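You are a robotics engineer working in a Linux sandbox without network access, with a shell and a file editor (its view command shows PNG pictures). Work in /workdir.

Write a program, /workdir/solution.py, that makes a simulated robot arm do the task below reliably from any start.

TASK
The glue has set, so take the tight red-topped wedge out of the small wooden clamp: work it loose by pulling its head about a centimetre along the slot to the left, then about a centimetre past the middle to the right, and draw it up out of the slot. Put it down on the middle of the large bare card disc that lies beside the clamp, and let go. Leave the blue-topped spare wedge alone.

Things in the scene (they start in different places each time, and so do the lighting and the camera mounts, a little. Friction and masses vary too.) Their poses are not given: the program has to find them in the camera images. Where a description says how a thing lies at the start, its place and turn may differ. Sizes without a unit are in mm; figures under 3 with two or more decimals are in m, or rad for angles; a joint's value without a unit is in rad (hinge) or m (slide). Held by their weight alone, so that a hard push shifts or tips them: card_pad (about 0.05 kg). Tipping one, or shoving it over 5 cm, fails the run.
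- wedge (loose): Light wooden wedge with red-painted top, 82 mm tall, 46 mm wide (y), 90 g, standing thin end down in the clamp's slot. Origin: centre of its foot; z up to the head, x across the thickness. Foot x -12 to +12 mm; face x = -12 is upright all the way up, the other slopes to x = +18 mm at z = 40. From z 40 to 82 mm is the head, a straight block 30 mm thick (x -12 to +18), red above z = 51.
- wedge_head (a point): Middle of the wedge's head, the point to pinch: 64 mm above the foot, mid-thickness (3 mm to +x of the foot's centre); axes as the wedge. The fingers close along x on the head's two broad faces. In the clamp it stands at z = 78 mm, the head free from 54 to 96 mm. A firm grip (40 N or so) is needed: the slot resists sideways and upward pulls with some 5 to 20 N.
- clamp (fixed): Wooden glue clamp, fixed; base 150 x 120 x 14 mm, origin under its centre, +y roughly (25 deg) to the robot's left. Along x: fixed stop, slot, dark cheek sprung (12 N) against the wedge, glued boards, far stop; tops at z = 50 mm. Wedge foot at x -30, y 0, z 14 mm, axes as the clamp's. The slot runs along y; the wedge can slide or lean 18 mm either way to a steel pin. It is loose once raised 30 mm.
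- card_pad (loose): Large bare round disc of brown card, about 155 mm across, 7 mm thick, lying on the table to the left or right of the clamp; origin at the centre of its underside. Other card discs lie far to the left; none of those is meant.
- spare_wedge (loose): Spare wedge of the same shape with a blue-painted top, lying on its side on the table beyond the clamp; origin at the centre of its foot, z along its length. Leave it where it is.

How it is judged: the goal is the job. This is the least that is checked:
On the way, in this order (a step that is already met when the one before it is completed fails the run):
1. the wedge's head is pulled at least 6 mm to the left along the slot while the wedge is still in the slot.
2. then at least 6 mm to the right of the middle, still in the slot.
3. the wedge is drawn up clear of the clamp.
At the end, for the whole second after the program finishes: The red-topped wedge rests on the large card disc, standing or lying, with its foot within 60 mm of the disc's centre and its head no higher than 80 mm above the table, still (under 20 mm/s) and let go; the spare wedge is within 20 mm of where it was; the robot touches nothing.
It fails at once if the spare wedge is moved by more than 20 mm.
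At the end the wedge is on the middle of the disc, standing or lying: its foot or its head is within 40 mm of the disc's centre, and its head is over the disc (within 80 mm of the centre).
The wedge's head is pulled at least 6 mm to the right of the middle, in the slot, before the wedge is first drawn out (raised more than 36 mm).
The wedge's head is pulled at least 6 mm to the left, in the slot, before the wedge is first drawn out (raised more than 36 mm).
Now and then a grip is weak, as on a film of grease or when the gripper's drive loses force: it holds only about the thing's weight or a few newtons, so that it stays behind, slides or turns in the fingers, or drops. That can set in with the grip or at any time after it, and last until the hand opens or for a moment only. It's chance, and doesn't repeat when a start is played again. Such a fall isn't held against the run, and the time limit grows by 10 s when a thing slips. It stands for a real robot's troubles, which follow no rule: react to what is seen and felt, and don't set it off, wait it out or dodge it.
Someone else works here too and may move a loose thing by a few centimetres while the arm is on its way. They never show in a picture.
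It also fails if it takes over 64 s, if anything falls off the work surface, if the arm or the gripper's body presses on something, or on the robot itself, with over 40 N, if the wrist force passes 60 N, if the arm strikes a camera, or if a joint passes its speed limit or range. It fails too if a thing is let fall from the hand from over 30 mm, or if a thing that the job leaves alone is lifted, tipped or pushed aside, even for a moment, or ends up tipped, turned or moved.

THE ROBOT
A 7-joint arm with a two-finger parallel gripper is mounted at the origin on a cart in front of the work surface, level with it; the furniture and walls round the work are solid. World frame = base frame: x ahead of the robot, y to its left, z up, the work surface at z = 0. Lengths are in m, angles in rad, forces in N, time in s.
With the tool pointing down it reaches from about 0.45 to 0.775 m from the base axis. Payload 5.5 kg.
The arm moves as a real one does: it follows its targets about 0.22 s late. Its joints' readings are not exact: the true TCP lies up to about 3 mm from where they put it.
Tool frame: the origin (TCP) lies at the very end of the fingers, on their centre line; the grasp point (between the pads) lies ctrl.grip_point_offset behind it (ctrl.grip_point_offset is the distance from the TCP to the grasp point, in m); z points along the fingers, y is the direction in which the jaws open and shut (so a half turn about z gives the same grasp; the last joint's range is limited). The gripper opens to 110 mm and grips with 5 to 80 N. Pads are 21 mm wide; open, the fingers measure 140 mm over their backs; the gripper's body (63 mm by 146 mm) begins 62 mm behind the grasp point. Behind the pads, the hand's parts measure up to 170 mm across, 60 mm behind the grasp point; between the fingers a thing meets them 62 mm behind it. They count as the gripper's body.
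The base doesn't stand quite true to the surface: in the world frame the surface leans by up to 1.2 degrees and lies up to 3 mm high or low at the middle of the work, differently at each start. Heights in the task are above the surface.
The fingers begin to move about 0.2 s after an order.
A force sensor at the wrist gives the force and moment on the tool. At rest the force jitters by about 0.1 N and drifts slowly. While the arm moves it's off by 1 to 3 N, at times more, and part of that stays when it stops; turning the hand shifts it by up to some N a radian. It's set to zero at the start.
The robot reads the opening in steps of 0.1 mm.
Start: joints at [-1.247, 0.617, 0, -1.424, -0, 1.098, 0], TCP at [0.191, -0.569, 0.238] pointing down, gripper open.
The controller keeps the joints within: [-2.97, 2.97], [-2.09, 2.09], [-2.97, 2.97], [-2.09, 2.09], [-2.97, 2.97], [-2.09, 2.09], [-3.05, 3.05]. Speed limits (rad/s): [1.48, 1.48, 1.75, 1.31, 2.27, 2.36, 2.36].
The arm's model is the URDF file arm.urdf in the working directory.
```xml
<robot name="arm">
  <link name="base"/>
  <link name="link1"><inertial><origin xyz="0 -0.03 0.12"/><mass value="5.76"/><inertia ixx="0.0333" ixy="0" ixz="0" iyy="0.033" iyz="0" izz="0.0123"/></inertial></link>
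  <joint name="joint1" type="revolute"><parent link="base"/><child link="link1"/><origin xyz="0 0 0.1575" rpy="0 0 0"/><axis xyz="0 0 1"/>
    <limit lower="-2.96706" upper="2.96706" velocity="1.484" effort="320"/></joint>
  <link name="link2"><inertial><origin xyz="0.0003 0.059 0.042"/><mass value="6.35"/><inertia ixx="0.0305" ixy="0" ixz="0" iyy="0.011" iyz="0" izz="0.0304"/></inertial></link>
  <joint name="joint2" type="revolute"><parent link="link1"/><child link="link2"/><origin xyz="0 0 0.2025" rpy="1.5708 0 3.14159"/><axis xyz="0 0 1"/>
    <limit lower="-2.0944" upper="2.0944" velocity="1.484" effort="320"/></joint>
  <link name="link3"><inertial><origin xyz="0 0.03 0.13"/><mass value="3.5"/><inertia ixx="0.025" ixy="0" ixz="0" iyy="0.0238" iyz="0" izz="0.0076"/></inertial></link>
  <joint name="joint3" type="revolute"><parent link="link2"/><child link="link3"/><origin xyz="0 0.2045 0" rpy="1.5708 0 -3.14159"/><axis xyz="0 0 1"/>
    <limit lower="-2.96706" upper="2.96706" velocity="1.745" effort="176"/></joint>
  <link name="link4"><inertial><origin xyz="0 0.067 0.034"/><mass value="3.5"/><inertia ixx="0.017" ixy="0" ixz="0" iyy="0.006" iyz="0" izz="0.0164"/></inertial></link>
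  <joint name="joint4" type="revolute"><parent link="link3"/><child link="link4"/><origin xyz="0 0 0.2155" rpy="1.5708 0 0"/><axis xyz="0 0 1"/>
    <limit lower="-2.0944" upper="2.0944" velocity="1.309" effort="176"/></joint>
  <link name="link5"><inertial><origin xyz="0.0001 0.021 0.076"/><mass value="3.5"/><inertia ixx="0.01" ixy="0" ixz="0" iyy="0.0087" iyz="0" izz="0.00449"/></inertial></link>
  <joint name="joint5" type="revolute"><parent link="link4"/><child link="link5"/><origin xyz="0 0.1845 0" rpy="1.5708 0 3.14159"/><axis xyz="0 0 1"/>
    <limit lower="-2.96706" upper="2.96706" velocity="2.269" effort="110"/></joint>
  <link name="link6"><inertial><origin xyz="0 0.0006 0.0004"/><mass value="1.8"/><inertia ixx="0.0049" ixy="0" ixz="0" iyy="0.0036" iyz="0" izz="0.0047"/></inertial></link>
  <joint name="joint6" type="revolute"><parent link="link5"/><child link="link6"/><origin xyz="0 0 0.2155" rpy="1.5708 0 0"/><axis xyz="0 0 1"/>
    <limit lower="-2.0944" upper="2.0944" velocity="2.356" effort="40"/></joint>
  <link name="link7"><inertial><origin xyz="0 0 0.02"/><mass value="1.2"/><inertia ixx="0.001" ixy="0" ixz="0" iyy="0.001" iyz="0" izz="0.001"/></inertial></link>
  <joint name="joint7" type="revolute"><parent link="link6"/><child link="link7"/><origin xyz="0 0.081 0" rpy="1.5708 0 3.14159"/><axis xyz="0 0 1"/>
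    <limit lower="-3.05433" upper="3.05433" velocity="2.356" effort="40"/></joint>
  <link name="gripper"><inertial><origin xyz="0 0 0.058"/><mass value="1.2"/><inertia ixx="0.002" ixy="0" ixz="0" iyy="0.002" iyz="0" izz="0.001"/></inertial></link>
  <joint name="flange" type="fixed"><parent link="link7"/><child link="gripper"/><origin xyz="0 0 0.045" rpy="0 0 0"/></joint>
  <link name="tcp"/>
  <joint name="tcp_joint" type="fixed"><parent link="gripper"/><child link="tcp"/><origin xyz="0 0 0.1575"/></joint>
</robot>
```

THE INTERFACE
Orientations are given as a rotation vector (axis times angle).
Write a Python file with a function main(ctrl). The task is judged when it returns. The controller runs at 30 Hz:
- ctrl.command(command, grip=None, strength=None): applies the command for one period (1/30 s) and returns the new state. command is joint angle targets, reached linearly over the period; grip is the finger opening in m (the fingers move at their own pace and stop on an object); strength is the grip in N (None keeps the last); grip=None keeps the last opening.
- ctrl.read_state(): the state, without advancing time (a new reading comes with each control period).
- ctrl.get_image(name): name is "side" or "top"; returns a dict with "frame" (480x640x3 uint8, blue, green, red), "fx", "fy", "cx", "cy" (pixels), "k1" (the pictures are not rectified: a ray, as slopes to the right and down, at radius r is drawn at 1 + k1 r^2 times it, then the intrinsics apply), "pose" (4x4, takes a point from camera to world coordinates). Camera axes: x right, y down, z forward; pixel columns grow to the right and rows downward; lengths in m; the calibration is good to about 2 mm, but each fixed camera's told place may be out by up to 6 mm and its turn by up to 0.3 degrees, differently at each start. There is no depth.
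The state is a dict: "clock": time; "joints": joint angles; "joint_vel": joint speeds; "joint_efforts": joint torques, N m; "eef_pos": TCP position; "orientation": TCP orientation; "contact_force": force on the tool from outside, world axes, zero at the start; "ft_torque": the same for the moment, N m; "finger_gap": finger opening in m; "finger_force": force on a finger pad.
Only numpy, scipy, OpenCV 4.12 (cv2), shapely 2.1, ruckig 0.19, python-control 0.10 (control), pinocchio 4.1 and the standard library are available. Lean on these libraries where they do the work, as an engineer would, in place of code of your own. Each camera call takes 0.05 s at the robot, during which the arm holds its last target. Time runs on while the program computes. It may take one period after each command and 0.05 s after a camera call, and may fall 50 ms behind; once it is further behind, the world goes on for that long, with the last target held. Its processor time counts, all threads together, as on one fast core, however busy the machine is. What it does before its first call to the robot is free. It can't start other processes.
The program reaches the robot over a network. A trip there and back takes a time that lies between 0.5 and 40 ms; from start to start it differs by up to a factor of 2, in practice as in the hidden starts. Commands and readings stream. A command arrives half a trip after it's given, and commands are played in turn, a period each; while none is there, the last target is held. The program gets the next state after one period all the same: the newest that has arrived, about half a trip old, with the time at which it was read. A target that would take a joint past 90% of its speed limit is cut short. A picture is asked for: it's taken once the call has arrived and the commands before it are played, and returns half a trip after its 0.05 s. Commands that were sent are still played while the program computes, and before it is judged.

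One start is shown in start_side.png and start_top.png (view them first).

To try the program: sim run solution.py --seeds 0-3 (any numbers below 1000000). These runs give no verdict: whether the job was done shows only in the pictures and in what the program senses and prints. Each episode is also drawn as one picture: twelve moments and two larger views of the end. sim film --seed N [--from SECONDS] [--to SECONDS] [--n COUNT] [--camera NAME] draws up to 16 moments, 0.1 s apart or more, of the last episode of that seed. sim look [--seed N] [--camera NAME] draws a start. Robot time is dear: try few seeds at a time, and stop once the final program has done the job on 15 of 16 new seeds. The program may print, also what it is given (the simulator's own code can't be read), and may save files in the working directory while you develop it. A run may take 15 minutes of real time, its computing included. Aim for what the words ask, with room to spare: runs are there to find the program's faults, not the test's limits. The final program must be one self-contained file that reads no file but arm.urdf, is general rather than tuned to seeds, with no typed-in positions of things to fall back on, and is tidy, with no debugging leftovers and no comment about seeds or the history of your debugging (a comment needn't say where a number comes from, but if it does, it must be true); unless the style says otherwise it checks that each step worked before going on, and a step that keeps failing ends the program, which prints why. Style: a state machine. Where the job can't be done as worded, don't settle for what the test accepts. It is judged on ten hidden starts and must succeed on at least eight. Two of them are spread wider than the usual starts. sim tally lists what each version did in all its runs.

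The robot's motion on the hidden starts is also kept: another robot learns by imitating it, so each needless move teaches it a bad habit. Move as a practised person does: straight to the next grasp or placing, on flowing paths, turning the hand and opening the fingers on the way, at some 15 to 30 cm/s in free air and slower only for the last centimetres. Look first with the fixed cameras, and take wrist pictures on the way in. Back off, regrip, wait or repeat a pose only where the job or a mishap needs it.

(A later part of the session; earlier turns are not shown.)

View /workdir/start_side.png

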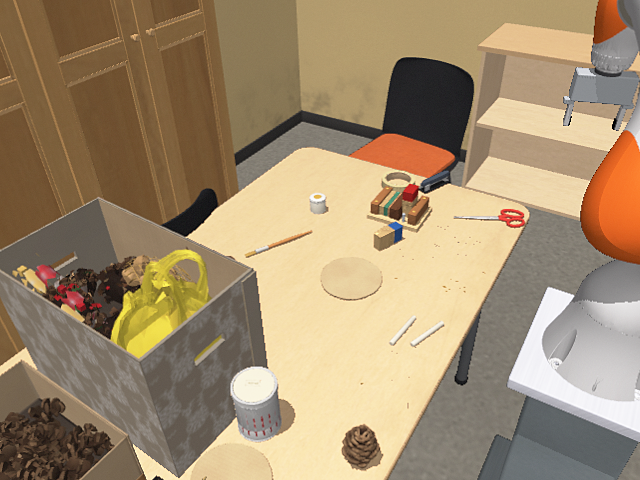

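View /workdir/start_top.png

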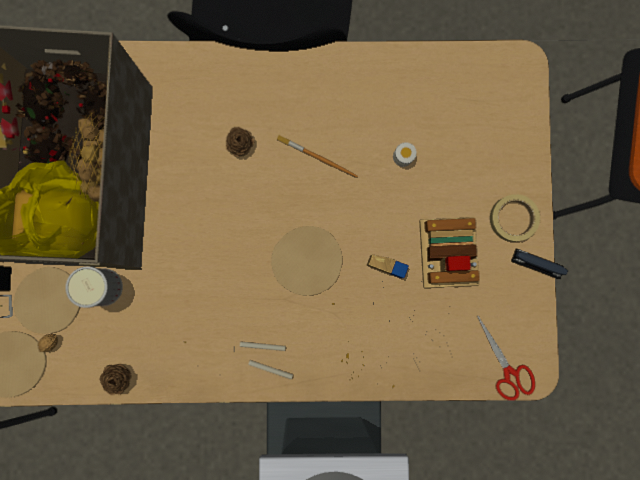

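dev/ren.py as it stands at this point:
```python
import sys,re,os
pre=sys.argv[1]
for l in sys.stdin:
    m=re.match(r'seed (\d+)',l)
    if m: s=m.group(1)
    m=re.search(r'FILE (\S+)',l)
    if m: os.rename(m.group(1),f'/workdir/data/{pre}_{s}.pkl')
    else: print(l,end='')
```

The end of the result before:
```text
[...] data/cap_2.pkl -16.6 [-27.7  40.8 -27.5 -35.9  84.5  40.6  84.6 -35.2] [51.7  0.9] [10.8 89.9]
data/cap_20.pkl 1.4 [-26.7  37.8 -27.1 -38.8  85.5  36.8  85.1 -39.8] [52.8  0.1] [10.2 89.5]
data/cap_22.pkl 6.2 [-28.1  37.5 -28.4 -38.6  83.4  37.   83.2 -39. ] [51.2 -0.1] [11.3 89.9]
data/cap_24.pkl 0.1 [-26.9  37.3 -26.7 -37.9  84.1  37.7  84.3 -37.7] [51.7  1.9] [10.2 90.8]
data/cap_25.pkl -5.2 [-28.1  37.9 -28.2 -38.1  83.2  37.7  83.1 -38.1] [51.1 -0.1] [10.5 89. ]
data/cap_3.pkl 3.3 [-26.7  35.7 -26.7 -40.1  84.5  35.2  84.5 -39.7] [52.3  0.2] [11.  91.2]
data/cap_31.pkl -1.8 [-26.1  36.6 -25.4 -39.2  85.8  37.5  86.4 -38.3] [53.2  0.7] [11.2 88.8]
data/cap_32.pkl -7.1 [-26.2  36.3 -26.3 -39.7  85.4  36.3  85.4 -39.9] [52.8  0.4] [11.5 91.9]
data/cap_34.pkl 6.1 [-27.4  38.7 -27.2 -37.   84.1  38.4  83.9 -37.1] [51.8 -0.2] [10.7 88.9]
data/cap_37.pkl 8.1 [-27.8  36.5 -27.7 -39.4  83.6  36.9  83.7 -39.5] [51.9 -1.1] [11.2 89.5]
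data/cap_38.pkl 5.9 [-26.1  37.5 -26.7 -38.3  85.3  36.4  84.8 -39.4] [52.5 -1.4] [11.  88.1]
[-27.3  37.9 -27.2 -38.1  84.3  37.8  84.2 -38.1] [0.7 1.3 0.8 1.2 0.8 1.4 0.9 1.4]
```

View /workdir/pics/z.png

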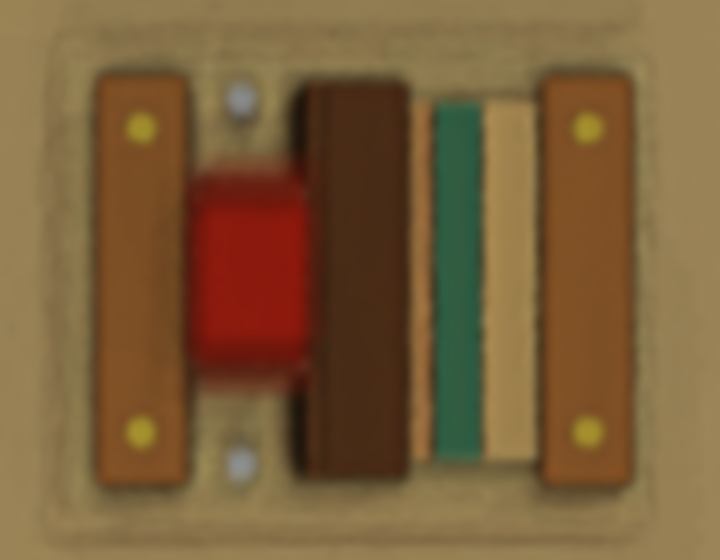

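```bash
cd /workdir; cat > dev/part_a.py <<'E'
"""Work the red-topped wedge out of the glue clamp and stand it on the card disc."""
import cv2
import numpy as np
import pinocchio as pin
import ruckig
from scipy.optimize import least_squares
from scipy.spatial.transform import Rotation

DT = 1 / 30
UP = np.array([0.0, 0.0, 1.0])

SCREWS = np.array([[x, y, 0.051] for x in (-0.054, 0.0575) for y in (-0.038, 0.038)])
GREEN_BOARD = np.array([[0.025, y, 0.050] for y in np.linspace(-0.04, 0.04, 17)])
HEAD_IN_CLAMP = np.array([-0.027, 0.0, 0.078])

class Failure(Exception):
    pass

def turn_z(angle):
    return Rotation.from_rotvec(angle * UP).as_matrix()

class View:
    def __init__(self, picture, shift=np.zeros(3)):
        self.image = picture["frame"]
        self.focal = np.array([picture["fx"], picture["fy"]])
        self.centre = np.array([picture["cx"], picture["cy"]])
        self.k1 = picture["k1"]
        pose = np.asarray(picture["pose"])
        self.rot, self.pos = pose[:3, :3], pose[:3, 3] + shift
        b, g, r = cv2.split(self.image.astype(np.float32))
        self.redness = np.where(r > 1.3 * b, (r - 2 * g + b) / (r + 20), 0).astype(np.float32)
        self.greenness = (g - r) / (g + 20)

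    def project(self, points):
        local = (points - self.pos) @ self.rot
        slope = local[..., :2] / local[..., 2:]
        return slope * (1 + self.k1 * (slope ** 2).sum(-1, keepdims=True)) * self.focal + self.centre

    def lift(self, pixels, z):
        drawn = (np.asarray(pixels, float) - self.centre) / self.focal
        slope = drawn
        for _ in range(4):
            slope = drawn / (1 + self.k1 * (slope ** 2).sum(-1, keepdims=True))
        ray = np.concatenate([slope, np.ones_like(slope[..., :1])], -1) @ self.rot.T
        return self.pos + ray * (z - self.pos[2]) / ray[..., 2:]

    def sample(self, channel, points):
        return cv2.remap(channel, self.project(points).astype(np.float32), None, cv2.INTER_LINEAR)

    def red_blobs(self):
        mask = cv2.morphologyEx((self.redness > 0.3).astype(np.uint8), cv2.MORPH_OPEN, np.ones((5, 5)))
        _, _, stats, centres = cv2.connectedComponentsWithStats(mask)
        return [c for c, area in zip(centres[1:], stats[1:, cv2.CC_STAT_AREA]) if 80 < area < 1200]

def screw_pixels(view, points):
    spots = cv2.GaussianBlur(view.redness.clip(-.2,.15), (0, 0), 2) - cv2.GaussianBlur(view.redness.clip(-.2,.15), (0, 0), 1)
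    pixels = view.project(points)
    return spots,pixels

def find_clamp(top, side):
    yaws = np.radians(np.arange(-70, 70.0))
    turns = Rotation.from_rotvec(np.outer(yaws, UP)).as_matrix()
    best=(0,)
    for blob in top.red_blobs():
        head = top.lift(blob, 0.096) * [1, 1, 0]
        board = head + (GREEN_BOARD - HEAD_IN_CLAMP * [1, 1, 0]) @ turns.transpose(0, 2, 1)
        score = cv2.blur(top.sample(top.greenness, board).mean(1), (1, 7)).ravel()
        k = score.argmax()
        if score[k]>best[0]: best=(score[k],yaws[k],head)
    return best[1:]

def find_disc(views):
    pass

class Arm:
    def __init__(self, ctrl):
        self.ctrl = ctrl
        self.model = pin.buildModelFromUrdf("arm.urdf")
        self.data = self.model.createData()
        self.tcp = self.model.getFrameId("tcp")
        self.state = ctrl.read_state()
        self.q = np.array(self.state["joints"])
        pin.framesForwardKinematics(self.model, self.data, self.q)
        self.pos = self.data.oMf[self.tcp].translation.copy()
        self.rot = self.data.oMf[self.tcp].rotation.copy()
    def step(self, pos=None, rot=None, grip=None, strength=None):
        self.pos = self.pos if pos is None else pos
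        self.rot = self.rot if rot is None else rot
        free=[0,1,3,4,5,6]
        for _ in range(3):
            jac = pin.computeFrameJacobian(self.model, self.data, self.q, self.tcp, pin.LOCAL_WORLD_ALIGNED)
            now = pin.updateFramePlacement(self.model, self.data, self.tcp)
            err = np.r_[self.pos - now.translation, pin.log3(self.rot @ now.rotation.T)]
            self.q[free] += np.linalg.solve(jac[:, free], err)
        self.state = self.ctrl.command(self.q.copy(), grip, strength)
def timing(length, speed, accel=0.6):
    inp = ruckig.InputParameter(1)
    inp.current_position=[0.]; inp.target_position=[length]; inp.max_velocity=[speed]; inp.max_acceleration=[accel]; inp.max_jerk=[4.]
    tr = ruckig.Trajectory(1); ruckig.Ruckig(1).calculate(inp, tr)
    n=int(np.ceil(tr.duration/DT))
    return np.array([tr.at_time(tr.duration*(i+1)/n)[0][0] for i in range(n)])
E
cat > dev/rec.py <<'E'
import pickle,time
class Rec:
    def __init__(s,c): s.c=c; s.log=[]; s.pics=[]; s.grip_point_offset=c.grip_point_offset; s.tag=''
    def read_state(s): return s.c.read_state()
    def command(s,q,grip=None,strength=None):
        st=s.c.command(q,grip,strength); s.log.append(dict(st,q=np.array(q),grip=grip,strength=strength,tag=s.tag)); return st
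    def get_image(s,n):
        a=s.c.read_state(); d=s.c.get_image(n); s.pics.append(dict(d,name=n,before=a,after=s.c.read_state(),tag=s.tag)); return d
    def save(s):
        name='/workdir/data/tmp_%d.pkl'%time.time_ns(); pickle.dump((s.log,s.pics),open(name,'wb')); print('FILE',name)
E
cat dev/part_a.py dev/rec.py > dev/exp1.py; cat >> dev/exp1.py <<'E'
def main(c):
    c=Rec(c)
    try: run(c)
    finally: c.save()
def run(c):
    arm=Arm(c); top=View(c.get_image('top')); side=View(c.get_image('side'))
    yaw,head=find_clamp(top,side); R=turn_z(yaw); ex,ey=R[:,0],R[:,1]; print(yaw,head)
    G=np.c_[ey,ex,-UP]
    def line(p,v,rot=None,polar=False,**k):
        p0=arm.pos.copy(); r0=arm.rot.copy(); w=pin.log3((r0 if rot is None else rot)@r0.T); L=np.linalg.norm(p-p0)
        for s in timing(L,v)/L:
            q=p0+s*(p-p0)
            if polar: q[:2]*=(np.hypot(*p0[:2])*(1-s)+s*np.hypot(*p[:2]))/np.hypot(*q[:2])
            arm.step(q,pin.exp3(w*s)@r0,**k)
    def wait(n,**k):
        for _ in range(n): arm.step(**k)
    c.tag='go'; line(head+.14*UP,.25,G,True,grip=.07); line(head+.066*UP+.003*ex,.15); wait(12); c.get_image('side'); c.get_image('top')
    c.tag='soft'; f0=arm.state['contact_force']; wait(30,grip=0.,strength=6.)
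    e=(arm.state['finger_gap']-.03)/2*np.sign((arm.state['contact_force']-f0)@ex); print(e,arm.state['contact_force']-f0)
    c.tag='centre'; line(arm.pos+e*ex+1e-5,.03); wait(12); c.tag='firm'; wait(15,strength=45.); c.get_image('side')
    p=arm.pos.copy()
    c.tag='left'; line(p+.011*ey,.03); wait(15); c.get_image('side')
    c.tag='right'; line(p-.011*ey,.03); wait(15); c.get_image('side')
    c.tag='mid'; line(p,.03); wait(10); c.get_image('side')
    c.tag='up'; line(p+.065*UP,.08); c.get_image('side'); wait(12); c.get_image('side')
    c.tag='carry'; line(p+.065*UP+[0,-.26 if p[1]>-0.05 else .3,0],.25); wait(10); c.get_image('side'); c.get_image('top')
    c.tag='down'; line(arm.pos-.055*UP,.1); wait(10); f0=arm.state['contact_force'][2]
    c.tag='touch'
    for i in range(60):
        arm.step(arm.pos-.015*DT*UP)
        if arm.state['contact_force'][2]-f0>3: break
    wait(15); c.get_image('side'); c.tag='open'; wait(20,grip=.07); line(arm.pos+.08*UP,.2); wait(10); c.get_image('side'); c.get_image('top')
E
sim run dev/exp1.py --seeds 0,3 | python3 dev/ren.py exp
cat > dev/plot.py <<'E'
import sys,pickle,numpy as np,pinocchio as pin
from scipy.spatial.transform import Rotation as Ro
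np.set_printoptions(suppress=True,precision=1,linewidth=200,floatmode='fixed')
log,pics=pickle.load(open(sys.argv[1],'rb')); a,b,st=map(float,sys.argv[2:5])
m=pin.buildModelFromUrdf('/workdir/arm.urdf');d=m.createData()
ref=next((l for l in log if l['finger_force']>1),log[-1]); G=Ro.from_rotvec(ref['orientation']).as_matrix(); R=np.c_[G[:,1],G[:,0],-G[:,2]]
if R[0,0]<0: R[:,:2]*=-1
for l in [l for l in log if a<=l['clock']<=b][::int(st)]:
    pin.framesForwardKinematics(m,d,l['q']); p=d.oMf[m.getFrameId('tcp')].translation
    print('%.2f %-7s'%(l['clock'],l['tag']),'cmd',(p-ref['eef_pos'])@R*1e3,'pos',(l['eef_pos']-ref['eef_pos'])@R*1e3,'F',l['contact_force']@R,'M',l['ft_torque']@R*10,'gap %.1f ff %.1f'%(l['finger_gap']*1e3,l['finger_force']))
E
python3 dev/plot.py data/exp_0.pkl 0 30 3
```

```text
seed 0: stopped at 17.57 s: the force at the wrist passed 60 N (17.57 s)
  peaks (forces smoothed over 0.04 s; joint_speed as a share of its limit): {'wrist_N': 60.86, 'joint_speed': 0.39}
  printed:
    -0.3141592653589793 [0.49800742 0.03707511 0.        ]
    -0.005240000000000002 [-11.17216822   4.13790058   8.73579557]
seed 3: stopped at 16.55 s: the force at the wrist passed 60 N (16.55 s)
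  peaks (forces smoothed over 0.04 s; joint_speed as a share of its limit): {'wrist_N': 63.43, 'joint_speed': 0.33}
  printed:
    0.06981317007977318 [ 0.49818876 -0.17636841  0.        ]
    -0.0005100000000000018 [-9.68028758 -0.69148435  7.94449096]
seed 0 drawn, picture: /workdir/pics/film_18_0.png
seed 3 drawn, picture: /workdir/pics/film_18_3.png
2 run
0.16 go      cmd [-107.7 -671.1  171.2] pos [-107.7 -671.2  171.2] F [-0.1  0.0 -0.1] M [-0.0 -0.1 -0.0] gap 110.6 ff 0.0
0.26 go      cmd [-106.9 -670.3  171.0] pos [-107.7 -671.1  171.2] F [-0.1  0.0 -0.0] M [-0.0  0.0  0.0] gap 110.6 ff 0.0
0.36 go      cmd [-103.8 -666.8  170.1] pos [-107.5 -670.9  171.2] F [-0.4 -0.3  0.3] M [-0.2  0.2  0.0] gap 108.9 ff 0.0
0.46 go      cmd [ -97.9 -660.0  168.4] pos [-106.3 -669.6  170.8] F [-0.8 -0.9  0.1] M [-0.5  0.4  0.0] gap 80.4 ff 0.0
0.56 go      cmd [ -88.8 -649.3  165.8] pos [-103.1 -666.1  169.9] F [-1.4 -0.3 -0.5] M [-0.4  0.4  0.1] gap 71.3 ff 0.0
0.66 go      cmd [ -77.2 -635.1  162.5] pos [ -97.5 -659.5  168.2] F [-1.3 -0.6  0.3] M [-0.5  0.5 -0.0] gap 70.2 ff 0.0
0.76 go      cmd [ -64.5 -618.7  159.0] pos [ -89.0 -649.7  165.9] F [-2.1 -2.4  0.8] M [-0.6  0.5  0.0] gap 70.1 ff 0.0
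0.86 go      cmd [ -51.6 -601.2  155.5] pos [ -78.4 -636.7  162.9] F [ 0.5 -1.8 -0.2] M [-0.4  0.2  0.0] gap 70.0 ff 0.0
0.96 go      cmd [ -38.7 -582.5  152.0] pos [ -66.4 -621.6  159.7] F [-1.0 -1.3 -0.5] M [-0.2  0.1  0.0] gap 70.0 ff 0.0
1.06 go      cmd [ -25.8 -562.4  148.5] pos [ -53.9 -604.7  156.3] F [-0.6  0.4  0.0] M [-0.3  0.1  0.0] gap 70.0 ff 0.0
1.16 go      cmd [ -13.0 -541.0  145.0] pos [ -41.0 -586.3  152.8] F [ 0.1 -0.0 -0.0] M [-0.3  0.1 -0.1] gap 70.0 ff 0.0
1.26 go      cmd [  -0.6 -518.2  141.4] pos [ -28.2 -566.6  149.3] F [-0.6 -0.4 -0.1] M [-0.2 -0.0  0.1] gap 70.0 ff 0.0
1.36 go      cmd [  11.3 -493.9  137.9] pos [ -15.4 -545.5  145.8] F [-0.8  1.6 -1.2] M [-0.2 -0.0 -0.0] gap 70.0 ff 0.0
1.46 go      cmd [  22.6 -468.3  134.4] pos [  -3.0 -523.1  142.3] F [ 0.3 -0.6 -0.8] M [-0.3 -0.1 -0.0] gap 70.0 ff 0.0
1.56 go      cmd [  33.0 -441.4  130.9] pos [   9.1 -499.2  138.8] F [-1.1  0.0  0.2] M [-0.3 -0.0  0.0] gap 70.0 ff 0.0
1.66 go      cmd [  42.3 -413.3  127.4] pos [  20.4 -473.9  135.2] F [ 0.4 -0.1  0.6] M [-0.2  0.0 -0.0] gap 70.0 ff 0.0
1.76 go      cmd [  50.3 -384.1  123.9] pos [  31.0 -447.3  131.7] F [-0.4  0.3 -1.1] M [-0.2 -0.2  0.0] gap 70.0 ff 0.0
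1.86 go      cmd [  56.9 -354.0  120.4] pos [  40.5 -419.5  128.2] F [ 1.7 -0.9 -0.4] M [-0.2 -0.2 -0.0] gap 70.0 ff 0.0
1.96 go      cmd [  61.9 -323.3  116.8] pos [  48.8 -390.6  124.7] F [ 1.7 -1.0 -0.3] M [-0.2 -0.2  0.1] gap 70.0 ff 0.0
2.06 go      cmd [  65.1 -292.2  113.3] pos [  55.7 -360.8  121.2] F [ 0.5 -0.1 -0.0] M [-0.1 -0.2  0.0] gap 70.0 ff 0.0
2.16 go      cmd [  66.5 -261.1  109.8] pos [  61.0 -330.3  117.7] F [-0.4 -0.2 -0.8] M [-0.1 -0.5  0.0] gap 70.0 ff 0.0
2.26 go      cmd [  66.2 -230.2  106.3] pos [  64.6 -299.5  114.2] F [0.8 0.7 1.0] M [-0.1 -0.3  0.0] gap 70.0 ff 0.0
2.36 go      cmd [  64.0 -199.9  102.8] pos [  66.4 -268.5  110.6] F [-0.4  0.2 -0.6] M [-0.1 -0.2 -0.1] gap 70.0 ff 0.0
2.46 go      cmd [  60.1 -170.4   99.2] pos [  66.5 -237.7  107.1] F [ 0.0  0.1 -0.8] M [-0.0 -0.3  0.1] gap 70.0 ff 0.0
2.56 go      cmd [  54.7 -142.0   95.7] pos [  64.7 -207.3  103.6] F [0.3 0.1 0.5] M [ 0.0 -0.4 -0.0] gap 70.0 ff 0.0
2.66 go      cmd [  47.8 -114.9   92.2] pos [  61.3 -177.7  100.1] F [ 0.5  0.3 -0.1] M [ 0.1 -0.2  0.0] gap 70.0 ff 0.0
2.76 go      cmd [ 39.8 -89.2  88.7] pos [  56.3 -149.2   96.5] F [ 1.2  2.2 -1.4] M [ 0.2 -0.4 -0.0] gap 70.0 ff 0.0
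2.86 go      cmd [ 30.6 -65.1  85.1] pos [  49.8 -121.8   93.0] F [ 0.5 -0.3  0.3] M [ 0.2 -0.1  0.0] gap 70.0 ff 0.0
2.96 go      cmd [ 20.8 -42.8  81.6] pos [ 42.0 -95.9  89.5] F [-0.1  0.2  0.6] M [ 0.0 -0.2  0.1] gap 70.0 ff 0.0
3.06 go      cmd [ 11.4 -24.4  78.5] pos [ 33.2 -71.5  86.0] F [0.7 0.8 1.1] M [ 0.3 -0.3 -0.1] gap 70.0 ff 0.0
3.16 go      cmd [  4.3 -11.6  76.2] pos [ 23.8 -49.4  82.6] F [-0.4  0.6 -0.9] M [ 0.5 -0.0 -0.1] gap 70.0 ff 0.0
3.26 go      cmd [-0.4 -3.8 74.7] pos [ 14.9 -31.2  79.6] F [0.3 1.6 0.0] M [0.7 0.1 0.0] gap 70.0 ff 0.0
3.36 go      cmd [-2.5 -0.4 74.1] pos [  7.6 -17.5  77.2] F [-0.3 -0.0 -0.7] M [0.4 0.3 0.1] gap 70.0 ff 0.0
3.46 go      cmd [-2.7  0.0 74.0] pos [ 2.5 -8.6 75.6] F [-0.7  1.3  0.2] M [ 0.6  0.4 -0.1] gap 70.0 ff 0.0
3.56 go      cmd [-2.7  0.0 73.4] pos [-0.4 -3.7 74.7] F [ 0.1  0.0 -0.6] M [0.2 0.1 0.0] gap 70.0 ff 0.0
3.66 go      cmd [-2.5  0.0 68.9] pos [-1.8 -1.5 74.1] F [-0.1 -0.1 -0.3] M [ 0.0 -0.0  0.0] gap 70.0 ff 0.0
3.76 go      cmd [-2.1  0.0 58.6] pos [-2.2 -0.6 72.4] F [0.1 0.1 0.7] M [-0.0 -0.0 -0.1] gap 70.0 ff 0.0
3.86 go      cmd [-1.5  0.0 44.5] pos [-2.2 -0.2 67.4] F [ 0.1 -0.1  1.0] M [-0.2 -0.0 -0.1] gap 70.0 ff 0.0
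3.96 go      cmd [-0.9  0.0 29.6] pos [-1.8  0.0 58.2] F [-0.4  0.4  0.6] M [-0.2 -0.0 -0.0] gap 70.0 ff 0.0
4.06 go      cmd [-0.3  0.1 15.4] pos [-1.3  0.1 46.1] F [ 0.2 -0.1  1.4] M [ 0.0 -0.1  0.0] gap 70.0 ff 0.0
4.16 go      cmd [0.1 0.1 5.2] pos [-0.8  0.1 32.6] F [ 0.7 -1.3 -0.6] M [ 0.1 -0.2 -0.0] gap 70.0 ff 0.0
4.26 go      cmd [0.3 0.1 0.7] pos [-0.3  0.1 19.8] F [ 0.8 -0.7 -0.3] M [-0.1 -0.3  0.1] gap 70.0 ff 0.0
4.36 go      cmd [0.3 0.1 0.0] pos [-0.0  0.1 10.2] F [-0.0 -0.2 -1.8] M [-0.2 -0.1  0.0] gap 70.0 ff 0.0
4.46 go      cmd [0.3 0.1 0.0] pos [0.1 0.1 4.6] F [ 0.6  0.3 -1.0] M [-0.1 -0.2 -0.1] gap 70.0 ff 0.0
4.56 go      cmd [0.3 0.1 0.0] pos [0.2 0.0 1.9] F [ 0.2  0.4 -0.6] M [-0.1 -0.0 -0.0] gap 70.0 ff 0.0
4.66 go      cmd [0.3 0.1 0.0] pos [0.3 0.1 0.8] F [-0.0 -0.2 -0.2] M [-0.1 -0.1  0.1] gap 70.0 ff 0.0
4.76 go      cmd [0.3 0.1 0.0] pos [0.3 0.1 0.3] F [-0.0 -0.1 -0.2] M [-0.1 -0.0 -0.0] gap 70.0 ff 0.0
4.99 soft    cmd [0.3 0.1 0.0] pos [0.3 0.1 0.0] F [ 0.0 -0.1 -0.1] M [-0.1 -0.1  0.0] gap 70.0 ff 0.0
5.09 soft    cmd [0.3 0.1 0.0] pos [0.3 0.1 0.0] F [-0.1 -0.0 -0.2] M [-0.1 -0.0  0.0] gap 70.0 ff 0.0
5.19 soft    cmd [0.3 0.1 0.0] pos [0.3 0.1 0.0] F [-0.1 -0.1 -0.1] M [-0.1 -0.1 -0.0] gap 50.2 ff 0.0
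5.29 soft    cmd [0.3 0.1 0.0] pos [-0.6  0.0 -0.1] F [-12.0   0.3   8.6] M [ 0.3 25.8 -0.9] gap 40.5 ff 6.0
5.39 soft    cmd [0.3 0.1 0.0] pos [-0.7  0.0 -0.1] F [-11.9   0.4   8.5] M [ 0.3 25.6 -0.8] gap 40.5 ff 6.0
5.49 soft    cmd [0.3 0.1 0.0] pos [-0.7  0.0 -0.1] F [-11.7   0.4   8.6] M [ 0.2 25.5 -0.9] gap 40.5 ff 6.0
5.59 soft    cmd [0.3 0.1 0.0] pos [-0.7  0.0 -0.1] F [-12.0   0.4   8.5] M [ 0.1 25.6 -0.9] gap 40.5 ff 6.0
5.69 soft    cmd [0.3 0.1 0.0] pos [-0.7  0.0 -0.1] F [-11.9   0.3   8.5] M [ 0.1 25.6 -0.8] gap 40.5 ff 6.0
5.79 soft    cmd [0.3 0.1 0.0] pos [-0.7  0.0 -0.1] F [-11.8   0.3   8.6] M [ 0.2 25.5 -0.8] gap 40.5 ff 6.0
5.89 soft    cmd [0.3 0.1 0.0] pos [-0.7  0.0 -0.1] F [-12.0   0.4   8.5] M [ 0.2 25.5 -0.9] gap 40.5 ff 6.0
5.99 centre  cmd [-0.3  0.1  0.0] pos [-0.7  0.0 -0.1] F [-11.8   0.6   8.4] M [ 0.2 25.6 -0.8] gap 40.5 ff 6.0
6.09 centre  cmd [-2.8  0.1  0.0] pos [-0.8  0.1 -0.1] F [-11.5   0.9   8.3] M [ 0.8 25.4 -0.9] gap 40.1 ff 6.0
6.19 centre  cmd [-4.7  0.1  0.0] pos [-1.8  0.0 -0.1] F [-11.5   0.7   8.5] M [ 1.2 25.2 -0.9] gap 38.3 ff 6.0
6.29 centre  cmd [-4.9  0.1  0.0] pos [-3.5  0.1 -0.1] F [-12.1   0.5   8.7] M [ 1.1 25.3 -1.0] gap 34.9 ff 6.0
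6.39 centre  cmd [-4.9  0.1  0.0] pos [-4.8  0.1 -0.1] F [-11.8   0.8   8.6] M [ 1.0 25.3 -0.9] gap 32.3 ff 6.1
6.49 centre  cmd [-4.9  0.1  0.0] pos [-5.4  0.1 -0.1] F [-12.0   0.8   8.6] M [ 1.0 25.2 -0.9] gap 31.0 ff 6.0
6.59 centre  cmd [-4.9  0.1  0.0] pos [-5.6  0.1 -0.1] F [-10.9   0.9   6.7] M [ 1.3 22.8 -1.0] gap 30.8 ff 6.0
6.69 firm    cmd [-4.9  0.1  0.0] pos [-5.8  0.0 -0.1] F [-11.9   1.8   8.8] M [ 2.8 25.2 -1.7] gap 30.1 ff 44.5
6.79 firm    cmd [-4.9  0.1  0.0] pos [-5.8  0.1 -0.1] F [-11.1   1.3   6.9] M [ 2.0 23.2 -1.7] gap 30.1 ff 44.5
6.89 firm    cmd [-4.9  0.1  0.0] pos [-5.8  0.1 -0.1] F [-11.0   1.3   7.0] M [ 2.1 23.0 -1.8] gap 30.1 ff 44.5
6.99 firm    cmd [-4.9  0.1  0.0] pos [-5.8  0.1 -0.1] F [-11.0   1.4   7.0] M [ 2.1 23.1 -1.7] gap 30.1 ff 44.5
7.09 firm    cmd [-4.9  0.1  0.0] pos [-5.8  0.1 -0.1] F [-11.2   1.4   6.8] M [ 2.0 23.0 -1.8] gap 30.1 ff 44.5
7.26 left    cmd [-4.9  0.1  0.0] pos [-5.8  0.1 -0.1] F [-11.1   1.3   6.9] M [ 2.1 23.0 -1.8] gap 30.1 ff 44.5
7.36 left    cmd [-4.9  1.3  0.0] pos [-5.8  0.1 -0.1] F [-11.0   1.1   6.8] M [ 1.7 23.0 -1.7] gap 30.1 ff 44.5
7.46 left    cmd [-4.9  4.1  0.0] pos [-5.9  0.3 -0.1] F [-11.6  -3.3   8.8] M [-6.9 24.4 -1.8] gap 30.1 ff 44.5
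7.56 left    cmd [-4.9  7.0  0.0] pos [-5.9  1.3 -0.1] F [-12.2  -5.6  12.1] M [-12.7  26.4  -1.4] gap 30.1 ff 44.5
7.66 left    cmd [-4.9  9.8  0.0] pos [-5.9  3.5 -0.1] F [-12.4  -6.1  12.6] M [-13.0  26.4  -1.3] gap 30.1 ff 44.5
7.76 left    cmd [-4.9 11.0  0.0] pos [-5.9  6.0 -0.1] F [-12.5  -5.9  13.7] M [-13.3  26.3  -1.4] gap 30.1 ff 44.5
7.86 left    cmd [-4.9 11.1  0.0] pos [-5.9  8.3 -0.0] F [-12.0  -6.1  14.7] M [-13.6  26.2  -1.3] gap 30.1 ff 44.5
7.96 left    cmd [-4.9 11.1  0.0] pos [-5.9  9.6 -0.0] F [-12.5  -6.4  14.4] M [-13.9  26.3  -1.3] gap 30.1 ff 44.5
8.06 left    cmd [-4.9 11.1  0.0] pos [-5.9 10.2 -0.0] F [-12.2  -6.3  14.5] M [-14.0  26.3  -1.4] gap 30.1 ff 44.5
8.16 left    cmd [-4.9 11.1  0.0] pos [-5.9 10.4 -0.0] F [-12.3  -6.5  14.7] M [-13.9  26.2  -1.4] gap 30.1 ff 44.4
8.26 left    cmd [-4.9 11.1  0.0] pos [-5.9 10.5 -0.0] F [-12.2  -7.2  15.2] M [-15.5  26.2  -1.4] gap 30.1 ff 44.4
8.43 right   cmd [-4.9 10.9  0.0] pos [-5.9 10.5 -0.0] F [-12.3  -6.8  14.9] M [-14.6  26.3  -1.4] gap 30.1 ff 44.4
8.53 right   cmd [-4.9  8.8  0.0] pos [-5.8 10.5 -0.0] F [-12.3  -6.1  14.5] M [-13.0  25.9  -1.4] gap 30.1 ff 44.4
8.62 right   cmd [-4.9  5.9  0.0] pos [-5.8 10.1 -0.0] F [-11.1   0.3   9.3] M [ 0.7 23.5 -1.7] gap 30.1 ff 44.5
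8.72 right   cmd [-4.9  3.0  0.0] pos [-5.7  8.9  0.0] F [-11.1   5.9   9.1] M [11.2 24.2 -1.8] gap 30.1 ff 44.5
8.82 right   cmd [-4.9  0.1  0.0] pos [-5.8  6.5 -0.0] F [-11.8   5.7   8.1] M [10.9 24.9 -1.9] gap 30.1 ff 44.5
8.93 right   cmd [-4.9 -2.8  0.0] pos [-5.8  3.8 -0.0] F [-12.2   5.1   8.9] M [10.5 25.6 -1.8] gap 30.1 ff 44.6
9.03 right   cmd [-4.9 -5.8  0.0] pos [-5.8  1.0 -0.1] F [-12.4   4.7   8.3] M [10.1 26.3 -1.8] gap 30.1 ff 44.6
9.12 right   cmd [-4.9 -8.7  0.0] pos [-5.9 -1.9 -0.1] F [-12.2   5.0   7.8] M [10.0 26.4 -1.7] gap 30.1 ff 44.6
9.22 right   cmd [ -4.9 -10.7   0.0] pos [-5.9 -4.8 -0.1] F [-12.6   4.6   6.7] M [ 9.6 26.6 -1.8] gap 30.1 ff 44.6
9.32 right   cmd [ -4.9 -10.9   0.0] pos [-5.9 -7.5 -0.1] F [-12.1   4.8   6.4] M [ 9.3 26.4 -1.8] gap 30.1 ff 44.6
9.43 right   cmd [ -4.9 -10.9   0.0] pos [-5.9 -9.3 -0.1] F [-12.4   4.4   6.2] M [ 9.2 26.6 -1.7] gap 30.1 ff 44.6
9.53 right   cmd [ -4.9 -10.9   0.0] pos [ -5.9 -10.1  -0.1] F [-12.1   4.5   5.5] M [ 9.1 26.5 -1.7] gap 30.1 ff 44.6
9.62 right   cmd [ -4.9 -10.9   0.0] pos [ -6.0 -10.5  -0.1] F [-12.1   4.6   5.9] M [ 9.1 26.6 -1.8] gap 30.1 ff 44.6
9.72 right   cmd [ -4.9 -10.9   0.0] pos [ -6.0 -10.6  -0.1] F [-12.3   4.2   5.6] M [ 9.0 26.5 -1.7] gap 30.1 ff 44.6
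9.89 mid     cmd [ -4.9 -10.9   0.0] pos [ -6.0 -10.7  -0.1] F [-12.3   4.3   5.9] M [ 9.6 26.6 -1.6] gap 30.1 ff 44.6
9.99 mid     cmd [-4.9 -9.7  0.0] pos [ -6.0 -10.7  -0.1] F [-12.3   4.5   5.9] M [ 9.5 26.6 -1.7] gap 30.1 ff 44.6
10.09 mid     cmd [-4.9 -6.9  0.0] pos [ -6.0 -10.4  -0.2] F [-12.2   0.9   4.9] M [ 2.1 26.6 -1.9] gap 30.1 ff 44.6
10.19 mid     cmd [-4.9 -4.0  0.0] pos [-6.1 -9.6 -0.2] F [-12.7  -5.2   9.6] M [-11.5  26.9  -1.3] gap 30.1 ff 44.5
10.29 mid     cmd [-4.9 -1.2  0.0] pos [-6.0 -7.5 -0.2] F [-12.3  -5.6   9.6] M [-11.2  26.7  -1.4] gap 30.1 ff 44.5
10.39 mid     cmd [-4.9  0.0  0.0] pos [-6.0 -5.0 -0.1] F [-12.6  -5.1   9.9] M [-11.6  26.6  -1.3] gap 30.1 ff 44.5
10.49 mid     cmd [-4.9  0.1  0.0] pos [-6.0 -2.7 -0.1] F [-12.4  -5.3  10.7] M [-11.7  26.6  -1.4] gap 30.1 ff 44.5
10.59 mid     cmd [-4.9  0.1  0.0] pos [-6.0 -1.4 -0.1] F [-12.4  -5.3  11.5] M [-12.0  26.5  -1.4] gap 30.1 ff 44.5
10.69 mid     cmd [-4.9  0.1  0.0] pos [-6.0 -0.8 -0.1] F [-12.2  -5.6  11.6] M [-12.2  26.4  -1.3] gap 30.1 ff 44.5
10.86 up      cmd [-4.9  0.1  0.0] pos [-5.9 -0.5 -0.1] F [-12.5  -5.7  11.7] M [-12.2  26.6  -1.4] gap 30.1 ff 44.5
10.96 up      cmd [-4.9  0.1  1.6] pos [-5.9 -0.5 -0.1] F [-12.2  -6.0  10.6] M [-13.0  26.2  -1.4] gap 30.1 ff 44.5
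11.06 up      cmd [-4.9  0.1  7.4] pos [-6.1 -0.3  0.2] F [-10.5  -0.8  -1.7] M [-2.1 22.7 -1.9] gap 30.1 ff 44.6
11.16 up      cmd [-4.9  0.1 15.3] pos [-6.0 -0.1  2.5] F [-10.6   0.4  -3.0] M [ 0.3 21.5 -2.1] gap 30.1 ff 44.6
11.26 up      cmd [-4.9  0.1 23.2] pos [-6.0 -0.1  7.4] F [-9.9 -0.4 -2.1] M [ 0.2 21.3 -2.0] gap 30.1 ff 44.6
11.36 up      cmd [-4.9  0.1 31.2] pos [-5.9 -0.1 14.0] F [-9.3 -0.3 -1.9] M [ 0.2 21.0 -2.1] gap 30.1 ff 44.6
11.46 up      cmd [-5.0  0.1 39.2] pos [-5.8 -0.1 21.4] F [-7.9 -0.2 -2.5] M [ 0.2 20.2 -2.1] gap 30.1 ff 44.6
11.56 up      cmd [-5.0  0.1 47.1] pos [-5.7 -0.0 29.2] F [-5.1 -0.3 -1.2] M [-0.0 11.3 -0.9] gap 30.1 ff 44.5
11.66 up      cmd [-5.0  0.1 55.1] pos [-5.0  0.1 37.2] F [ 0.6 -0.4 -0.5] M [ 0.1 -0.3 -0.1] gap 30.0 ff 44.4
11.76 up      cmd [-5.0  0.1 62.0] pos [-4.9  0.1 45.2] F [ 0.2 -0.6 -0.6] M [-0.1  0.1  0.1] gap 30.0 ff 44.4
11.86 up      cmd [-5.0  0.1 64.8] pos [-4.9  0.1 52.8] F [-0.3 -0.7 -0.6] M [ 0.0 -0.1  0.0] gap 30.0 ff 44.4
12.03 up      cmd [-5.0  0.1 65.0] pos [-4.9  0.1 61.4] F [ 0.3 -0.6 -1.0] M [-0.2 -0.1  0.1] gap 30.0 ff 44.4
12.12 up      cmd [-5.0  0.1 65.0] pos [-4.9  0.1 63.5] F [ 0.4 -0.0 -0.8] M [-0.0 -0.2 -0.0] gap 30.0 ff 44.4
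12.22 up      cmd [-5.0  0.1 65.0] pos [-5.0  0.1 64.4] F [-0.0  0.2 -1.0] M [-0.1 -0.2  0.0] gap 30.0 ff 44.4
12.32 up      cmd [-5.0  0.1 65.0] pos [-5.0  0.0 64.7] F [-0.3  0.4 -1.1] M [-0.0 -0.0  0.1] gap 30.0 ff 44.4
12.49 carry   cmd [-5.0  0.0 65.0] pos [-5.0  0.0 64.9] F [-0.2  0.3 -1.0] M [ 0.1 -0.1  0.0] gap 30.0 ff 44.4
12.59 carry   cmd [-4.5 -1.4 65.0] pos [-5.0  0.0 65.0] F [-0.2  0.3 -1.2] M [ 0.0 -0.0  0.0] gap 30.0 ff 44.4
12.69 carry   cmd [-2.6 -7.3 65.0] pos [-4.9 -0.4 65.0] F [-0.3  0.5 -1.2] M [0.2 0.0 0.0] gap 30.0 ff 44.4
12.79 carry   cmd [  1.1 -18.7  65.0] pos [-4.1 -2.7 65.0] F [-0.5  1.4 -1.3] M [ 0.7  0.0 -0.0] gap 30.0 ff 44.4
12.89 carry   cmd [  6.6 -35.7  65.0] pos [-2.1 -8.6 65.0] F [-0.6  0.8 -1.2] M [0.8 0.2 0.1] gap 30.0 ff 44.4
12.99 carry   cmd [ 13.7 -57.4  65.0] pos [  1.4 -19.2  65.0] F [-0.3  0.5 -1.1] M [ 0.8  0.2 -0.0] gap 30.0 ff 44.4
13.09 carry   cmd [ 21.3 -80.7  65.0] pos [  6.7 -34.8  65.0] F [ 0.1  1.5 -1.5] M [ 0.6  0.2 -0.0] gap 30.0 ff 44.4
13.19 carry   cmd [  28.9 -104.1   65.0] pos [ 13.3 -54.3  65.0] F [-0.1  1.0 -0.5] M [ 0.4 -0.1 -0.0] gap 30.0 ff 44.4
13.29 carry   cmd [  36.5 -127.5   65.0] pos [ 20.5 -76.0  65.0] F [ 0.4  0.4 -2.1] M [ 0.1 -0.2 -0.0] gap 30.0 ff 44.4
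13.39 carry   cmd [  44.1 -150.9   65.0] pos [ 28.0 -98.6  65.0] F [ 0.7  0.2 -1.1] M [-0.0 -0.0  0.0] gap 30.0 ff 44.4
13.49 carry   cmd [  51.7 -174.3   65.0] pos [  35.5 -121.7   65.0] F [-1.2  0.2 -1.4] M [-0.0  0.0  0.0] gap 30.0 ff 44.4
13.59 carry   cmd [  59.2 -197.4   65.0] pos [  43.1 -144.9   65.0] F [ 0.3  0.2 -2.1] M [ 0.0 -0.1  0.0] gap 30.0 ff 44.4
13.69 carry   cmd [  65.8 -217.8   65.0] pos [  50.7 -168.1   65.0] F [ 0.1  0.6 -1.1] M [-0.0 -0.2 -0.0] gap 30.0 ff 44.4
13.79 carry   cmd [  70.7 -232.9   65.0] pos [  57.9 -190.5   65.0] F [-0.1 -2.4 -0.1] M [-0.5 -0.2 -0.0] gap 30.0 ff 44.4
13.89 carry   cmd [  73.8 -242.5   65.0] pos [  64.2 -210.3   65.0] F [ 0.3 -1.4 -1.3] M [-0.6 -0.2 -0.0] gap 30.0 ff 44.4
13.99 carry   cmd [  75.2 -246.6   65.0] pos [  69.0 -225.9   65.0] F [-0.4 -1.1  0.2] M [-0.8 -0.4  0.0] gap 30.0 ff 44.4
14.09 carry   cmd [  75.4 -247.2   65.0] pos [  72.2 -236.6   65.0] F [-0.5 -1.1 -0.3] M [-0.9 -0.3  0.0] gap 30.0 ff 44.4
14.19 carry   cmd [  75.4 -247.2   65.0] pos [  74.0 -242.5   65.0] F [ 0.3 -0.9 -1.0] M [-0.6 -0.3  0.0] gap 30.0 ff 44.4
14.29 carry   cmd [  75.4 -247.2   65.0] pos [  74.8 -245.3   65.0] F [ 0.1 -0.1 -1.0] M [-0.3 -0.1 -0.0] gap 30.0 ff 44.4
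14.39 carry   cmd [  75.4 -247.2   65.0] pos [  75.1 -246.4   65.0] F [ 0.2 -0.3 -1.0] M [-0.2 -0.1  0.1] gap 30.0 ff 44.4
14.62 down    cmd [  75.4 -247.2   64.8] pos [  75.3 -247.1   65.0] F [ 0.1 -0.3 -1.2] M [-0.1 -0.1 -0.0] gap 30.0 ff 44.4
14.72 down    cmd [  75.4 -247.2   61.9] pos [  75.4 -247.2   64.9] F [ 0.1 -0.3 -0.9] M [-0.1 -0.2 -0.0] gap 30.0 ff 44.4
14.82 down    cmd [  75.4 -247.2   54.1] pos [  75.4 -247.2   64.0] F [-0.2 -0.0 -0.3] M [-0.0 -0.1  0.0] gap 30.0 ff 44.4
14.93 down    cmd [  75.4 -247.2   44.2] pos [  75.5 -247.2   60.5] F [ 0.3 -0.4 -0.7] M [ 0.0 -0.2  0.0] gap 30.0 ff 44.4
15.03 down    cmd [  75.4 -247.2   34.2] pos [  75.5 -247.2   53.9] F [-0.1 -0.4 -0.9] M [ 0.0 -0.1 -0.1] gap 30.0 ff 44.4
15.12 down    cmd [  75.4 -247.2   24.2] pos [  75.5 -247.2   45.5] F [-0.7  0.1 -0.7] M [-0.1  0.1  0.1] gap 30.0 ff 44.4
15.22 down    cmd [  75.4 -247.2   15.2] pos [  75.5 -247.2   36.1] F [ 0.2  0.5 -1.0] M [-0.0 -0.1  0.0] gap 30.0 ff 44.4
15.32 down    cmd [  75.4 -247.2   10.7] pos [  75.5 -247.2   26.7] F [-0.8  0.1 -1.9] M [-0.0 -0.0  0.1] gap 30.0 ff 44.4
15.43 down    cmd [  75.4 -247.2   10.0] pos [  75.4 -247.2   18.8] F [ 0.8  0.3 -1.5] M [ 0.0 -0.2  0.0] gap 30.0 ff 44.4
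15.53 down    cmd [  75.4 -247.2   10.0] pos [  75.3 -247.2   14.0] F [ 0.0 -0.3 -1.9] M [-0.1 -0.1  0.0] gap 30.0 ff 44.4
15.62 down    cmd [  75.4 -247.2   10.0] pos [  75.4 -247.2   11.7] F [ 0.9  0.4 -1.2] M [ 0.0 -0.3 -0.0] gap 30.0 ff 44.4
15.72 down    cmd [  75.4 -247.2   10.0] pos [  75.4 -247.2   10.7] F [ 0.7  0.5 -1.1] M [ 0.1 -0.3 -0.1] gap 30.0 ff 44.4
15.82 touch   cmd [  75.4 -247.2    9.0] pos [  75.4 -247.2   10.3] F [ 0.2  0.3 -1.2] M [ 0.1 -0.1 -0.1] gap 30.0 ff 44.4
15.93 touch   cmd [  75.4 -247.2    7.5] pos [  75.4 -247.2    9.8] F [ 0.1  0.6 -1.3] M [ 0.2 -0.1  0.0] gap 30.0 ff 44.4
16.02 touch   cmd [  75.4 -247.2    6.0] pos [  75.4 -247.2    8.9] F [ 0.3  0.0 -0.8] M [-0.0 -0.1 -0.0] gap 30.0 ff 44.4
16.12 touch   cmd [  75.4 -247.2    4.5] pos [  75.4 -247.2    7.7] F [ 0.1  0.2 -1.1] M [ 0.1 -0.0  0.1] gap 30.0 ff 44.4
16.23 touch   cmd [  75.4 -247.2    3.0] pos [  75.4 -247.2    6.3] F [ 0.3  0.0 -1.0] M [-0.0 -0.0 -0.0] gap 30.0 ff 44.4
16.32 touch   cmd [  75.4 -247.2    1.5] pos [  75.4 -247.2    4.8] F [-0.1 -0.1 -0.7] M [-0.1  0.1  0.0] gap 30.0 ff 44.4
16.43 touch   cmd [  75.4 -247.2    0.0] pos [  75.4 -247.2    3.3] F [-0.2 -0.4 -1.1] M [-0.0 -0.0 -0.0] gap 30.0 ff 44.4
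16.52 touch   cmd [  75.4 -247.2   -1.5] pos [  75.4 -247.2    1.8] F [ 0.1  0.3 -0.9] M [ 0.0 -0.2  0.0] gap 30.0 ff 44.4
16.62 touch   cmd [  75.4 -247.2   -3.0] pos [  75.4 -247.2    0.4] F [-0.1  0.2 -1.3] M [0.1 0.0 0.0] gap 30.0 ff 44.4
16.73 touch   cmd [  75.4 -247.2   -4.5] pos [  75.4 -247.2   -1.1] F [-0.2  0.5 -1.3] M [ 0.1 -0.0 -0.1] gap 30.0 ff 44.4
16.82 touch   cmd [  75.4 -247.2   -6.0] pos [  75.4 -247.2   -2.6] F [ 0.3  0.3 -0.9] M [-0.0 -0.1 -0.0] gap 30.0 ff 44.4
16.93 touch   cmd [  75.4 -247.2   -7.5] pos [  75.4 -247.2   -4.1] F [ 0.7 -0.2 -1.2] M [-0.0 -0.2 -0.0] gap 30.0 ff 44.4
17.02 touch   cmd [  75.4 -247.2   -9.0] pos [  75.4 -247.2   -5.6] F [ 0.0 -0.1 -0.4] M [-0.1 -0.1  0.1] gap 30.0 ff 44.4
17.12 touch   cmd [  75.4 -247.2  -10.5] pos [  75.4 -247.2   -7.1] F [-0.1  0.1 -0.2] M [-0.1 -0.0  0.0] gap 30.0 ff 44.4
17.23 touch   cmd [  75.4 -247.2  -12.0] pos [  75.4 -247.2   -8.6] F [ 0.2 -0.2 -1.2] M [-0.1 -0.0 -0.0] gap 30.0 ff 44.4
17.32 touch   cmd [  75.4 -247.2  -13.5] pos [  75.4 -247.2  -10.1] F [-0.1 -0.1 -1.2] M [-0.1 -0.1 -0.0] gap 30.0 ff 44.4
17.43 touch   cmd [  75.4 -247.2  -15.0] pos [  75.4 -247.2  -11.6] F [-0.0 -0.3 -1.3] M [-0.1 -0.1  0.1] gap 30.0 ff 44.4
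17.52 touch   cmd [  75.4 -247.2  -15.5] pos [  75.7 -247.2  -12.4] F [-7.0  0.0 39.0] M [-0.7 12.1 -0.2] gap 30.0 ff 44.4
```

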